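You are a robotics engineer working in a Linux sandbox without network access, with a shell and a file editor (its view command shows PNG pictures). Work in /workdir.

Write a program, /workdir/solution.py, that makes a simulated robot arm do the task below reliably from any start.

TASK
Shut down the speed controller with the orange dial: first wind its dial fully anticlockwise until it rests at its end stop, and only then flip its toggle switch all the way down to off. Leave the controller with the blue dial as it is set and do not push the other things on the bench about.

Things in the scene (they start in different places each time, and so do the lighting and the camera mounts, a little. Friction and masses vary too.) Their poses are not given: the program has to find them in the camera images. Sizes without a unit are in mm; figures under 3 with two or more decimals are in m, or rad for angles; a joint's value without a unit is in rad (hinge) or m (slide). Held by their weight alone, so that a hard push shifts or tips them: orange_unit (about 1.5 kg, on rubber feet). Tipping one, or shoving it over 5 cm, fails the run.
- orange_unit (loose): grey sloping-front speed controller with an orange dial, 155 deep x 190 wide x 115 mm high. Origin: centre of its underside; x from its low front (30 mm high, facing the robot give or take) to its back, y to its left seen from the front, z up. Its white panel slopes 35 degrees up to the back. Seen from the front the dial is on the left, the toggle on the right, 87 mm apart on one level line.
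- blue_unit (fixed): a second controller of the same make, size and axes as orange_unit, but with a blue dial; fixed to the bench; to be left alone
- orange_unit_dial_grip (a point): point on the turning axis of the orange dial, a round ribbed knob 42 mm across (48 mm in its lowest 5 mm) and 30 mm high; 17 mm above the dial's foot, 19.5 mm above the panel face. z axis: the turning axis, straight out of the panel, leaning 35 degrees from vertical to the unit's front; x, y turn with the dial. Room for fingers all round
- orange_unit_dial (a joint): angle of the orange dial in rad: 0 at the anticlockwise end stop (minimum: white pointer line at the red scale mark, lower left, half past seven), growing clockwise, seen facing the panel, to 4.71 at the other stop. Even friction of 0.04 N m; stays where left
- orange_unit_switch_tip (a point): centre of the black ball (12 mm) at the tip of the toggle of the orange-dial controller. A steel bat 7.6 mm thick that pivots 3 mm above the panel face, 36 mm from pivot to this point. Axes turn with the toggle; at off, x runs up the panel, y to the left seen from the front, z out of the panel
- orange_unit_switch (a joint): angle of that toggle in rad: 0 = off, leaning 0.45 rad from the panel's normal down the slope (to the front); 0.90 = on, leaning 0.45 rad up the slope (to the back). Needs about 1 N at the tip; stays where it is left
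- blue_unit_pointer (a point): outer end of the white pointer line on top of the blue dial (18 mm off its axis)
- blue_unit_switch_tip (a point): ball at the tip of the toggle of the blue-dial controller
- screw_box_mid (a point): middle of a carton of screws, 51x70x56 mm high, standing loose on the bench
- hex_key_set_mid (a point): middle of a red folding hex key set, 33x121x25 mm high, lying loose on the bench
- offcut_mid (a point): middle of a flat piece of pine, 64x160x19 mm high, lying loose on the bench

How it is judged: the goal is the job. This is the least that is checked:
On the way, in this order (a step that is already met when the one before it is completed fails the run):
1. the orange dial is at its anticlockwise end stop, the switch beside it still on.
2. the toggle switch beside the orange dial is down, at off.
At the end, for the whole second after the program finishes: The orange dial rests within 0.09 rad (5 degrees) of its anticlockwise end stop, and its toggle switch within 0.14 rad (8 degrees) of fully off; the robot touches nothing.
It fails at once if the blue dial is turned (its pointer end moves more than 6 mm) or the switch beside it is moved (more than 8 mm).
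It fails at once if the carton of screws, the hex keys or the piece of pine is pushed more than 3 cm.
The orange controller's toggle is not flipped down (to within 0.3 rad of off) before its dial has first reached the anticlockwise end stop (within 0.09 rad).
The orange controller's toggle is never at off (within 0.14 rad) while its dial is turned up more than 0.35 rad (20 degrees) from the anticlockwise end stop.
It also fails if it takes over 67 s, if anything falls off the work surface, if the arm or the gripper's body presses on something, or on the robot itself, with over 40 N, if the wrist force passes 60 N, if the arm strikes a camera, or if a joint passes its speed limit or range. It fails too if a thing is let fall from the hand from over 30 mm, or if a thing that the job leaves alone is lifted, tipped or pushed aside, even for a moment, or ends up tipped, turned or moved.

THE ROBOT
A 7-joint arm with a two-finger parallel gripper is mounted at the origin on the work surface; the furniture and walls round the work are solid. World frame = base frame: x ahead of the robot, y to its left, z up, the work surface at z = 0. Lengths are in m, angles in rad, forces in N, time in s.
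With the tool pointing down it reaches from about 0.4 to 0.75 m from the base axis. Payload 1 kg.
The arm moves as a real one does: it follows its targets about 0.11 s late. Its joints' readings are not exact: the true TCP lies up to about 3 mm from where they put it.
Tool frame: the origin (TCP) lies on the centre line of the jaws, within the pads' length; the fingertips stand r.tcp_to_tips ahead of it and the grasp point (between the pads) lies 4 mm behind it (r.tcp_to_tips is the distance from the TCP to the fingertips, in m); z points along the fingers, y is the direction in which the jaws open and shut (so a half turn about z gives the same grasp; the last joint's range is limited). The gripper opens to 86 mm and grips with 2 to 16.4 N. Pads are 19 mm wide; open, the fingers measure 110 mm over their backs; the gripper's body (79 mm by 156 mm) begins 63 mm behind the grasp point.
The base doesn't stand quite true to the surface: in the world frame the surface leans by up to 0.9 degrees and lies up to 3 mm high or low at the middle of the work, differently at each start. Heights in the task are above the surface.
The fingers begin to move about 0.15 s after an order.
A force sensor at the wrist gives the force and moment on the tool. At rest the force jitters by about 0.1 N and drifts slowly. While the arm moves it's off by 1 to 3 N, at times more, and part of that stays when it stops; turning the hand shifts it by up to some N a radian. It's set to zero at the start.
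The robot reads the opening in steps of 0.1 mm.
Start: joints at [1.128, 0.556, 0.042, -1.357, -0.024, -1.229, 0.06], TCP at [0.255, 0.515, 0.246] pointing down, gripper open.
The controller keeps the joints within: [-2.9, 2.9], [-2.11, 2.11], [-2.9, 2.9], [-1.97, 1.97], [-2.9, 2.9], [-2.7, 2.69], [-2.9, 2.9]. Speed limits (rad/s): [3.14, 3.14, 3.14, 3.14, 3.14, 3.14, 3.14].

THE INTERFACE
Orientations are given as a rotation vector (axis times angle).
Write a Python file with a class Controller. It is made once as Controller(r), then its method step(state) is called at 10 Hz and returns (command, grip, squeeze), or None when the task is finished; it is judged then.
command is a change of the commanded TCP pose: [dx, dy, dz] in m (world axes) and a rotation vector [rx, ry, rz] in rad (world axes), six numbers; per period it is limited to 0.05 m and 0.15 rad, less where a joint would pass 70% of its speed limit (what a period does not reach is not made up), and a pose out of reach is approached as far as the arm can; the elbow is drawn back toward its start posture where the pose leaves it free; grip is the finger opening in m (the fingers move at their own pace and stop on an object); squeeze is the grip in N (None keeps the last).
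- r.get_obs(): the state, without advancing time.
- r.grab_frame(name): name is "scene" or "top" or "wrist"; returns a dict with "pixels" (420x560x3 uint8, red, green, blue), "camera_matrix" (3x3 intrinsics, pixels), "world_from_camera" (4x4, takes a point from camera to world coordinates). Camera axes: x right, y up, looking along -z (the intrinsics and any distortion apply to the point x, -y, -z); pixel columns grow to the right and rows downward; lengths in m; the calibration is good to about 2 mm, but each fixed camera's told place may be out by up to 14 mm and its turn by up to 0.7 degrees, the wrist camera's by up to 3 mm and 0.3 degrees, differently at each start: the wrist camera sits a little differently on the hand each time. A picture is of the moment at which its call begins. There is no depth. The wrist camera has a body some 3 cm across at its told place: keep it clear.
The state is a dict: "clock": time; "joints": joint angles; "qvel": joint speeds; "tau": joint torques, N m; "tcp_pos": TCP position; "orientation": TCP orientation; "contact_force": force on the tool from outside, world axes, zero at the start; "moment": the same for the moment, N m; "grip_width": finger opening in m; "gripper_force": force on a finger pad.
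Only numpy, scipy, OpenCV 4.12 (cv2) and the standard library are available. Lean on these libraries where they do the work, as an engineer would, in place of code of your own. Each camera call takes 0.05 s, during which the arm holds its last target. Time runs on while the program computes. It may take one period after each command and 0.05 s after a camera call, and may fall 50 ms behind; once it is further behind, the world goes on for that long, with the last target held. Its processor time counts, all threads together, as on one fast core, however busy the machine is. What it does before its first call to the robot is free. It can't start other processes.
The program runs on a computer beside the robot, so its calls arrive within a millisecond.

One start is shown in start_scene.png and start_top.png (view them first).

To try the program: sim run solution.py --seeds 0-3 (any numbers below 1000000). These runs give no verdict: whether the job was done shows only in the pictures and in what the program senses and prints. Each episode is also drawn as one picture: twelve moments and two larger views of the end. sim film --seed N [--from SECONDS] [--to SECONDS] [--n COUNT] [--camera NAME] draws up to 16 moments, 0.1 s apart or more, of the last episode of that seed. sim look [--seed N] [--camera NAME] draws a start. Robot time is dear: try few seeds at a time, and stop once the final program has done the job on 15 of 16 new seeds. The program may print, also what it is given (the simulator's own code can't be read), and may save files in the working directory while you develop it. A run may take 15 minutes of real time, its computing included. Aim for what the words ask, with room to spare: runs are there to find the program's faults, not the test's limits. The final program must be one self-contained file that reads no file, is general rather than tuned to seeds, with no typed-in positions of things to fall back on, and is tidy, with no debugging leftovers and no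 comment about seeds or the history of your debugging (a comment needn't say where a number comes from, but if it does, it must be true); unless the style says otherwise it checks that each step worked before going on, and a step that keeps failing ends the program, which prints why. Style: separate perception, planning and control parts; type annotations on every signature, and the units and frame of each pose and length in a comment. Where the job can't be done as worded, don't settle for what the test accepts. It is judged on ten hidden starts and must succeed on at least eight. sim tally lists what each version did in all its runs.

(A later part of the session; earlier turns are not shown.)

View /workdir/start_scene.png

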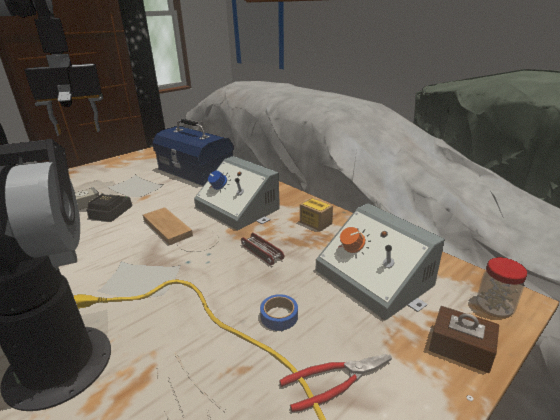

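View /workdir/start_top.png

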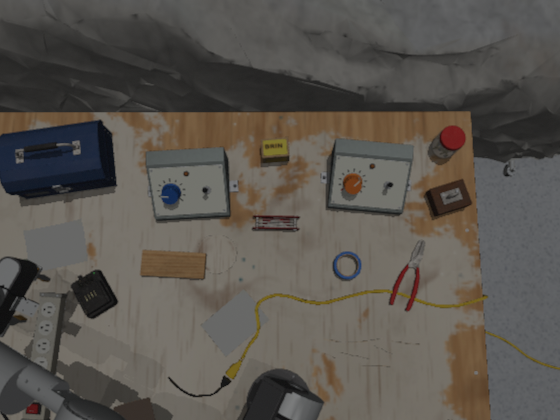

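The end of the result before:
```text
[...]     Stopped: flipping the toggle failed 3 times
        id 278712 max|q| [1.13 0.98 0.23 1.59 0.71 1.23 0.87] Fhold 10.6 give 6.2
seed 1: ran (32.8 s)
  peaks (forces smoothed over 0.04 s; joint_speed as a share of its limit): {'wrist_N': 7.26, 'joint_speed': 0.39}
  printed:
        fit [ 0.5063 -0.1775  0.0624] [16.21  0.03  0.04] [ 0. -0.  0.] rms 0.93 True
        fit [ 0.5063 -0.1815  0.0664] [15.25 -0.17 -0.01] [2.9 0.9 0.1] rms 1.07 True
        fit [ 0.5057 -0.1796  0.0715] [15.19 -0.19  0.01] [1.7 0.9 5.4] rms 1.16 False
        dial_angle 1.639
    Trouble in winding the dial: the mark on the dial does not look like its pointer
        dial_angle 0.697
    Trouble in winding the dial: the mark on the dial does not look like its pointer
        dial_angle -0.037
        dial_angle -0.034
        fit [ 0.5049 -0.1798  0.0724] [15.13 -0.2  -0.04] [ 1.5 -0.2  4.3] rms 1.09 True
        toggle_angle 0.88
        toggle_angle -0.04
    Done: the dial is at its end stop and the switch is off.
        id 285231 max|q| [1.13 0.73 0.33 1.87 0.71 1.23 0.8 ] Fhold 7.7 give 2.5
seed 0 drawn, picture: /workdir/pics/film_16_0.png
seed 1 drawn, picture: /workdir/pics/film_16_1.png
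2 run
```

```bash
cd /workdir; cat > dev/mont.py <<'E'
import pickle,cv2,numpy as np,sys
l,f=pickle.load(open(f'data/run_{sys.argv[1]}.pkl','rb'))
I=[]
for t,c,x in f[1:13]:
    im=x['pixels'][...,::-1].copy();cv2.putText(im,'%.1f'%t,(5,20),0,.7,(0,255,255),2);I.append(im)
while len(I)%3:I.append(I[0]*0)
cv2.imwrite(f'm{sys.argv[2] if len(sys.argv)>2 else ""}.png',np.vstack([np.hstack(I[i:i+3]) for i in range(0,len(I),3)]))
E
cat > dev/log.py <<'E'
import pickle,numpy as np,sys
np.set_printoptions(precision=1,suppress=True,linewidth=200,floatmode='fixed')
l,f=pickle.load(open(f'data/run_{sys.argv[1]}.pkl','rb'))
for p,s in zip(l,l[1:]):
    if float(sys.argv[2])<s['clock']<float(sys.argv[3]): print('%.2f'%s['clock'],int(s['hold']),'w %.1f gf %.1f'%(s['grip_width']*1e3,s['gripper_force']),'F',s['F'],'give',s['given']*1e3,'err',(s['tcp_pos']-p['tgt'])*1e3)
E
python3 dev/mont.py 278712 0; python3 dev/mont.py 285231 1; python3 dev/log.py 278712 7 21
```

View /workdir/m0.png

View /workdir/m1.png

```text
7.05 0 w 64.0 gf 0.0 F [-0.0 -0.4  0.3] give [0.0 0.0 0.0] err [-4.0  0.4  7.4]
7.15 0 w 64.0 gf 0.0 F [0.3 0.4 0.6] give [0.0 0.0 0.0] err [-3.3  0.4  6.4]
7.25 0 w 64.0 gf 0.0 F [-0.1  0.2 -0.9] give [0.0 0.0 0.0] err [-2.5  0.1  5.0]
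7.35 0 w 64.0 gf 0.0 F [ 0.4 -0.2  0.1] give [0.0 0.0 0.0] err [-1.3 -0.2  3.3]
7.45 0 w 64.0 gf 0.0 F [ 0.1  0.1 -0.4] give [0.0 0.0 0.0] err [ 0.1 -0.6  1.3]
7.55 0 w 64.0 gf 0.0 F [ 0.3  0.1 -0.2] give [0.0 0.0 0.0] err [ 0.9 -0.7  0.3]
7.65 0 w 64.0 gf 0.0 F [ 0.0 -0.0 -0.1] give [0.0 0.0 0.0] err [ 1.3 -0.3  0.3]
7.75 0 w 64.0 gf 0.0 F [-0.1  0.1 -0.3] give [0.0 0.0 0.0] err [ 1.4 -0.1 -0.0]
7.85 1 w 64.0 gf 0.0 F [0.2 0.0 0.0] give [0.0 0.0 0.0] err [ 1.9  0.0 -0.0]
7.95 1 w 64.0 gf 0.0 F [0.0 0.1 0.0] give [0.0 0.0 0.0] err [ 2.1  0.1 -0.2]
8.05 1 w 60.0 gf 0.0 F [ 0.1  0.1 -0.1] give [0.0 0.0 0.0] err [ 2.4  0.2 -0.3]
8.15 1 w 44.3 gf 2.0 F [0.7 0.9 0.4] give [0.0 0.0 0.0] err [ 2.4  0.1 -0.6]
8.25 1 w 41.9 gf 5.0 F [-0.8 -1.4  2.0] give [-0.0 -0.1  0.1] err [ 1.8 -0.9 -0.8]
8.35 1 w 41.9 gf 5.0 F [-0.0 -1.0  0.5] give [-0.0 -0.1  0.1] err [ 1.8 -0.9 -0.8]
8.45 1 w 41.9 gf 5.0 F [ 0.8 -0.7 -1.4] give [-0.0 -0.1  0.1] err [ 1.8 -0.9 -0.8]
8.55 1 w 41.9 gf 5.0 F [ 2.2 -0.1 -2.7] give [ 0.1 -0.1 -0.1] err [ 1.8 -0.8 -0.7]
8.65 1 w 42.1 gf 5.0 F [ 2.6  0.6 -7.7] give [ 0.3 -0.1 -0.6] err [ 0.1 -1.5 -0.3]
8.75 1 w 42.2 gf 4.9 F [-0.6  0.6 -6.8] give [ 0.3 -0.0 -1.1] err [-3.1 -3.6  0.6]
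8.85 1 w 42.2 gf 5.0 F [-3.7 -0.2 -4.1] give [ 0.0 -0.0 -1.4] err [-3.0 -3.5  1.0]
8.95 1 w 42.2 gf 5.0 F [-4.9 -1.2 -2.6] give [-0.3 -0.1 -1.5] err [-2.7 -3.4  1.2]
9.05 1 w 42.2 gf 5.0 F [-4.6 -1.2 -1.4] give [-0.6 -0.2 -1.6] err [-2.3 -3.2  1.3]
9.15 1 w 42.2 gf 5.0 F [-3.5 -0.6 -1.0] give [-0.8 -0.2 -1.7] err [-2.0 -3.0  1.4]
9.25 1 w 42.2 gf 5.0 F [-3.7 -0.7 -0.8] give [-1.0 -0.3 -1.7] err [-1.7 -2.8  1.4]
9.35 1 w 42.1 gf 5.0 F [-3.4 -0.7 -0.8] give [-1.2 -0.3 -1.8] err [-1.5 -2.6  1.4]
9.45 1 w 42.1 gf 5.0 F [-3.7 -0.6  0.3] give [-1.4 -0.3 -1.8] err [-1.3 -2.4  1.4]
9.55 1 w 42.1 gf 4.9 F [-3.6 -1.0 -0.7] give [-1.6 -0.4 -1.8] err [-1.0 -2.1  1.3]
9.65 1 w 42.1 gf 5.0 F [-2.7 -1.9  0.3] give [-1.8 -0.5 -1.8] err [-0.8 -1.8  1.3]
9.75 1 w 42.1 gf 4.9 F [-2.6 -3.2  0.6] give [-1.9 -0.7 -1.7] err [-0.7 -1.5  1.2]
9.85 1 w 41.9 gf 5.0 F [-3.8 -5.3 -0.5] give [-2.2 -1.0 -1.8] err [-0.6 -1.0  1.2]
9.95 1 w 41.9 gf 5.0 F [-4.3 -4.9 -0.8] give [-2.5 -1.4 -1.8] err [-0.3 -0.4  1.1]
10.05 1 w 41.9 gf 5.0 F [-3.8 -4.1 -0.7] give [-2.7 -1.7 -1.9] err [-0.1  0.1  1.1]
10.15 1 w 41.9 gf 5.0 F [-2.4 -3.8 -1.8] give [-2.9 -1.9 -2.0] err [0.0 0.5 1.1]
10.25 1 w 41.9 gf 5.0 F [-4.2 -3.5 -0.3] give [-3.2 -2.1 -2.0] err [0.2 0.9 1.1]
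10.35 1 w 41.8 gf 5.0 F [-4.1 -3.5  0.7] give [-3.4 -2.4 -2.0] err [0.4 1.3 1.0]
10.45 1 w 41.8 gf 5.0 F [-4.6 -2.0  1.6] give [-3.7 -2.5 -1.9] err [0.6 1.5 0.9]
10.55 1 w 41.8 gf 5.0 F [-4.7 -1.6  2.2] give [-4.0 -2.6 -1.7] err [0.9 1.7 0.7]
10.65 1 w 41.8 gf 5.0 F [-5.2 -1.6  1.5] give [-4.4 -2.7 -1.6] err [1.2 1.8 0.6]
10.75 0 w 41.8 gf 5.0 F [-5.0 -1.6  1.1] give [-4.4 -2.7 -1.6] err [1.6 1.9 0.5]
10.85 0 w 41.8 gf 5.0 F [-4.2 -1.4  0.8] give [-4.4 -2.7 -1.6] err [1.5 1.9 0.5]
10.95 0 w 45.8 gf 0.0 F [ 1.0 -0.5  0.2] give [-4.4 -2.7 -1.6] err [3.5 2.6 0.7]
11.05 0 w 60.0 gf 0.0 F [ 0.1 -1.3  0.2] give [-4.4 -2.7 -1.6] err [ 2.7 -0.3  0.8]
11.15 0 w 63.6 gf 0.0 F [-0.5 -1.0  0.1] give [-4.4 -2.7 -1.6] err [ 1.7 -0.8  0.3]
11.25 0 w 64.0 gf 0.0 F [-0.1 -0.6  0.3] give [-4.4 -2.7 -1.6] err [ 0.8 -1.0 -0.1]
11.35 0 w 64.0 gf 0.0 F [-0.1 -0.8  0.1] give [-4.4 -2.7 -1.6] err [ 0.9 -1.2 -0.0]
11.50 0 w 64.0 gf 0.0 F [-0.1 -0.6 -0.1] give [-4.4 -2.7 -1.6] err [ 1.0 -0.6  0.2]
11.60 0 w 64.0 gf 0.0 F [-0.1 -0.7  0.1] give [-4.4 -2.7 -1.6] err [ 1.1 -0.7  0.2]
11.70 0 w 64.0 gf 0.0 F [-0.0 -0.8  0.1] give [-4.4 -2.7 -1.6] err [ 1.1 -0.6  0.3]
11.80 0 w 64.0 gf 0.0 F [ 0.1 -0.6  0.2] give [0.0 0.0 0.0] err [ 1.1 -0.5  0.2]
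11.90 0 w 64.0 gf 0.0 F [ 0.3 -1.3 -0.2] give [0.0 0.0 0.0] err [ 2.8 -4.8 -5.0]
12.00 0 w 64.0 gf 0.0 F [ 0.8 -1.9 -0.6] give [0.0 0.0 0.0] err [  5.4 -12.7 -14.9]
12.10 0 w 64.0 gf 0.0 F [-0.1 -1.2 -1.0] give [0.0 0.0 0.0] err [  5.6 -15.1 -17.6]
12.20 0 w 64.0 gf 0.0 F [ 0.4 -1.0  2.1] give [0.0 0.0 0.0] err [ 5.4 -8.0 -7.7]
12.30 0 w 64.0 gf 0.0 F [-0.4 -0.0  0.4] give [0.0 0.0 0.0] err [ 2.1 -1.6 -1.6]
12.40 0 w 64.0 gf 0.0 F [-0.3 -0.5  0.2] give [0.0 0.0 0.0] err [ 1.1 -1.1 -0.7]
12.50 0 w 64.0 gf 0.0 F [ 0.3 -0.6  0.2] give [0.0 0.0 0.0] err [ 0.7 -1.1 -1.1]
12.60 0 w 64.0 gf 0.0 F [0.3 0.2 0.2] give [0.0 0.0 0.0] err [ 0.0  0.7 -1.2]
12.75 0 w 64.0 gf 0.0 F [-0.3 -0.3  0.3] give [0.0 0.0 0.0] err [ 0.2  0.5 -0.3]
12.85 0 w 64.0 gf 0.0 F [-0.2 -0.6  0.1] give [0.0 0.0 0.0] err [ 0.2  1.0 -0.6]
12.95 0 w 64.0 gf 0.0 F [-0.4 -0.2  0.0] give [0.0 0.0 0.0] err [-0.9  4.6 -2.0]
13.05 0 w 64.0 gf 0.0 F [ 0.1 -0.5  0.1] give [0.0 0.0 0.0] err [-0.2  4.3 -1.5]
13.15 0 w 64.0 gf 0.0 F [ 0.6 -0.3 -0.4] give [0.0 0.0 0.0] err [ 0.1  4.0 -1.6]
13.25 0 w 64.0 gf 0.0 F [-0.1  0.3 -0.2] give [0.0 0.0 0.0] err [-0.4  3.5 -1.3]
13.35 0 w 64.0 gf 0.0 F [0.9 0.0 0.1] give [0.0 0.0 0.0] err [ 0.0  3.0 -1.1]
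13.45 0 w 64.0 gf 0.0 F [-0.5  0.7  0.7] give [0.0 0.0 0.0] err [ 1.3  3.6 -0.2]
13.55 0 w 64.0 gf 0.0 F [-0.4  0.8  0.1] give [0.0 0.0 0.0] err [3.2 5.1 1.6]
13.65 0 w 64.0 gf 0.0 F [-0.7  0.0 -0.8] give [0.0 0.0 0.0] err [3.1 4.6 1.4]
13.75 0 w 64.0 gf 0.0 F [-0.2  0.6  0.0] give [0.0 0.0 0.0] err [3.2 4.3 1.8]
13.85 0 w 64.0 gf 0.0 F [-0.8  0.2  0.2] give [0.0 0.0 0.0] err [3.1 3.6 2.2]
13.95 0 w 64.0 gf 0.0 F [-1.3 -0.1  0.2] give [0.0 0.0 0.0] err [3.1 2.9 2.7]
14.05 0 w 64.0 gf 0.0 F [-0.6  0.6 -0.2] give [0.0 0.0 0.0] err [2.9 2.4 3.1]
14.15 0 w 64.0 gf 0.0 F [-0.5  1.0 -0.4] give [0.0 0.0 0.0] err [2.6 1.8 3.4]
14.25 0 w 64.0 gf 0.0 F [-0.2  0.2 -0.3] give [0.0 0.0 0.0] err [2.9 0.3 3.8]
14.35 0 w 64.0 gf 0.0 F [-0.1 -0.1 -0.3] give [0.0 0.0 0.0] err [ 3.0 -2.7  3.2]
14.45 0 w 64.0 gf 0.0 F [-0.2  0.3 -0.5] give [0.0 0.0 0.0] err [ 2.2 -1.7  1.8]
14.55 0 w 64.0 gf 0.0 F [-0.4  0.6 -0.4] give [0.0 0.0 0.0] err [1.0 0.3 0.7]
14.65 0 w 64.0 gf 0.0 F [-0.3  0.1 -0.3] give [0.0 0.0 0.0] err [ 1.2 -0.4  0.5]
14.75 0 w 64.0 gf 0.0 F [-0.4  0.2 -0.3] give [0.0 0.0 0.0] err [ 0.7 -0.4  1.2]
14.85 0 w 64.0 gf 0.0 F [-0.5  0.3 -0.5] give [0.0 0.0 0.0] err [-0.3  0.2  2.9]
14.95 0 w 64.0 gf 0.0 F [-0.5  0.2 -0.3] give [0.0 0.0 0.0] err [-0.9  0.6  6.3]
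15.05 0 w 64.0 gf 0.0 F [-0.5  0.0  0.9] give [0.0 0.0 0.0] err [-1.4  0.8  9.5]
15.15 0 w 64.0 gf 0.0 F [-1.1  0.7 -0.4] give [0.0 0.0 0.0] err [-3.8  0.1  7.7]
15.25 0 w 64.0 gf 0.0 F [-0.4  0.5 -0.5] give [0.0 0.0 0.0] err [-5.2 -0.5  6.1]
15.35 0 w 64.0 gf 0.0 F [ 0.0 -0.0 -0.8] give [0.0 0.0 0.0] err [-4.2 -0.3  5.6]
15.45 0 w 64.0 gf 0.0 F [0.1 0.8 0.1] give [0.0 0.0 0.0] err [-3.1 -0.0  5.1]
15.55 0 w 64.0 gf 0.0 F [-0.3 -0.3 -0.7] give [0.0 0.0 0.0] err [-2.2 -0.1  4.0]
15.65 0 w 64.0 gf 0.0 F [ 0.5 -0.2 -0.6] give [0.0 0.0 0.0] err [-1.0 -0.3  2.6]
15.75 0 w 64.0 gf 0.0 F [ 0.4  0.3 -0.4] give [0.0 0.0 0.0] err [ 0.1 -0.6  1.1]
15.85 0 w 64.0 gf 0.0 F [-0.3  0.4 -0.3] give [0.0 0.0 0.0] err [ 0.9 -0.7  0.3]
15.95 0 w 64.0 gf 0.0 F [-0.2  0.7 -0.2] give [0.0 0.0 0.0] err [ 1.4 -0.3  0.3]
16.05 0 w 64.0 gf 0.0 F [-0.4  0.4 -0.3] give [0.0 0.0 0.0] err [ 1.5 -0.1 -0.1]
16.15 1 w 64.0 gf 0.0 F [ 0.0 -0.0 -0.0] give [0.0 0.0 0.0] err [ 1.9  0.0 -0.2]
16.25 1 w 64.0 gf 0.0 F [ 0.1 -0.2  0.1] give [0.0 0.0 0.0] err [ 2.2  0.1 -0.4]
16.35 1 w 60.0 gf 0.0 F [-0.1 -0.2  0.2] give [0.0 0.0 0.0] err [ 2.5  0.2 -0.5]
16.45 1 w 44.3 gf 2.5 F [-3.4 -5.5  3.2] give [-0.2 -0.4  0.2] err [ 0.5 -3.8 -1.5]
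16.55 1 w 42.2 gf 5.0 F [-1.4 -5.5  0.9] give [-0.3 -0.7  0.3] err [ 0.3 -4.3 -1.7]
16.65 1 w 42.2 gf 4.9 F [-1.2 -4.7 -0.4] give [-0.4 -1.0  0.3] err [ 0.4 -4.0 -1.8]
16.75 1 w 42.2 gf 4.9 F [-1.1 -4.7 -2.1] give [-0.5 -1.4  0.1] err [ 0.5 -3.6 -1.7]
16.85 1 w 42.2 gf 4.9 F [-0.6 -4.8 -2.3] give [-0.5 -1.7 -0.0] err [ 0.5 -3.3 -1.5]
16.95 1 w 42.2 gf 4.9 F [ 2.6 -3.0 -9.8] give [-0.3 -1.9 -0.7] err [ 0.4 -3.0 -1.1]
17.05 1 w 42.2 gf 4.9 F [ 1.0 -2.2 -9.0] give [-0.2 -2.0 -1.4] err [-0.6 -1.8  0.9]
17.15 1 w 42.1 gf 4.9 F [-1.0 -0.9 -7.3] give [-0.3 -2.1 -1.9] err [-0.6 -1.0  1.4]
17.25 1 w 42.1 gf 4.9 F [-1.7 -1.6 -7.1] give [-0.4 -2.2 -2.4] err [-1.4 -0.4  0.8]
17.35 1 w 42.1 gf 4.9 F [-2.3 -1.6 -5.8] give [-0.6 -2.3 -2.8] err [-1.3  0.0  1.1]
17.45 1 w 42.1 gf 4.9 F [-3.0 -1.6 -4.2] give [-0.8 -2.4 -3.1] err [-1.0  0.5  1.5]
17.55 1 w 42.1 gf 4.9 F [-3.0 -0.5 -3.1] give [-1.0 -2.5 -3.3] err [-0.8  1.0  1.6]
17.65 1 w 42.1 gf 4.8 F [-3.1 -0.4 -1.7] give [-1.2 -2.5 -3.4] err [-0.6  1.4  1.7]
17.75 1 w 42.1 gf 4.8 F [-3.5 -0.9 -0.5] give [-1.4 -2.5 -3.4] err [-0.4  1.8  1.7]
17.85 1 w 41.9 gf 4.9 F [-2.8 -0.3 -0.2] give [-1.5 -2.5 -3.4] err [-0.2  2.3  1.5]
17.95 1 w 41.9 gf 4.9 F [-3.0 -0.3  1.5] give [-1.7 -2.6 -3.3] err [-0.1  2.8  1.3]
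18.05 1 w 41.9 gf 4.9 F [-3.0 -4.1  0.8] give [-1.9 -2.8 -3.3] err [-0.2  3.3  1.1]
18.15 1 w 41.9 gf 4.9 F [-4.6 -5.1 -0.8] give [-2.2 -3.2 -3.3] err [-0.1  3.9  0.9]
18.25 1 w 41.9 gf 4.9 F [-4.6 -5.3 -0.4] give [-2.5 -3.5 -3.3] err [0.1 4.6 0.7]
18.35 1 w 41.8 gf 5.0 F [-2.3 -4.3 -0.5] give [-2.6 -3.8 -3.4] err [0.2 5.3 0.5]
18.45 1 w 41.8 gf 5.0 F [-2.7 -3.9 -0.8] give [-2.8 -4.1 -3.4] err [0.2 5.7 0.4]
18.55 1 w 41.8 gf 5.0 F [-3.5 -1.6  0.5] give [-3.0 -4.2 -3.4] err [0.4 6.6 0.2]
18.65 1 w 41.8 gf 5.0 F [-3.7  1.5  1.1] give [-3.2 -4.1 -3.3] err [0.8 7.7 0.0]
18.75 1 w 41.8 gf 5.0 F [-3.4  3.0  2.1] give [-3.5 -3.9 -3.2] err [ 1.1  8.0 -0.2]
18.85 1 w 41.8 gf 5.0 F [-3.6  3.7  1.7] give [-3.7 -3.6 -3.1] err [ 1.3  7.8 -0.4]
18.95 1 w 41.8 gf 5.0 F [-3.7  3.8  1.0] give [-3.9 -3.4 -3.0] err [ 1.5  7.7 -0.5]
19.05 0 w 41.8 gf 5.0 F [-3.0  3.6  1.0] give [-3.9 -3.4 -3.0] err [ 1.7  7.5 -0.6]
19.15 0 w 41.8 gf 5.0 F [-2.2  3.8  1.0] give [-3.9 -3.4 -3.0] err [ 1.7  7.4 -0.6]
19.25 0 w 45.8 gf 0.0 F [-1.2 -0.8  1.3] give [-3.9 -3.4 -3.0] err [1.9 4.6 0.5]
19.35 0 w 59.9 gf 0.0 F [ 0.8 -1.6 -0.2] give [-3.9 -3.4 -3.0] err [ 3.4 -1.6  1.4]
19.45 0 w 63.6 gf 0.0 F [ 0.2 -0.2  0.2] give [-3.9 -3.4 -3.0] err [ 1.8 -1.5  0.4]
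19.55 0 w 64.0 gf 0.0 F [ 0.3 -0.6  0.0] give [-3.9 -3.4 -3.0] err [ 0.5 -1.1 -0.1]
19.65 0 w 64.0 gf 0.0 F [ 0.5 -0.6  0.6] give [0.0 0.0 0.0] err [ 1.2 -1.3  0.4]
19.80 0 w 64.0 gf 0.0 F [ 0.3 -0.5  0.2] give [0.0 0.0 0.0] err [ 2.3 -1.5 -2.6]
19.90 0 w 64.0 gf 0.0 F [ 0.4 -0.9  0.2] give [0.0 0.0 0.0] err [  5.3  -3.3 -10.0]
20.00 0 w 64.0 gf 0.0 F [ 0.5 -1.1 -1.2] give [0.0 0.0 0.0] err [  6.4  -4.4 -15.7]
20.10 0 w 64.0 gf 0.0 F [ 0.8 -1.8  0.2] give [0.0 0.0 0.0] err [  8.5  -2.1 -12.6]
20.20 0 w 64.0 gf 0.0 F [ 0.0 -1.0  0.9] give [0.0 0.0 0.0] err [ 7.4 -0.6 -8.3]
20.30 0 w 64.0 gf 0.0 F [ 0.1 -0.4  0.9] give [0.0 0.0 0.0] err [ 4.1  0.4 -2.9]
20.40 0 w 64.0 gf 0.0 F [ 0.1 -0.8  0.7] give [0.0 0.0 0.0] err [1.9 0.8 0.3]
20.50 0 w 64.0 gf 0.0 F [ 0.4 -0.9 -0.1] give [0.0 0.0 0.0] err [ 1.3 -0.2  0.3]
20.60 0 w 64.0 gf 0.0 F [ 0.9 -0.7  0.4] give [0.0 0.0 0.0] err [ 1.4 -0.8  1.2]
20.70 0 w 64.0 gf 0.0 F [ 0.5 -0.7 -0.2] give [0.0 0.0 0.0] err [ 0.8 -1.3  1.2]
20.80 0 w 64.0 gf 0.0 F [ 0.3 -0.7  0.6] give [0.0 0.0 0.0] err [ 0.2 -0.3  1.3]
20.90 0 w 64.0 gf 0.0 F [-0.2 -1.3 -0.3] give [0.0 0.0 0.0] err [-2.4  2.1 -1.3]
```

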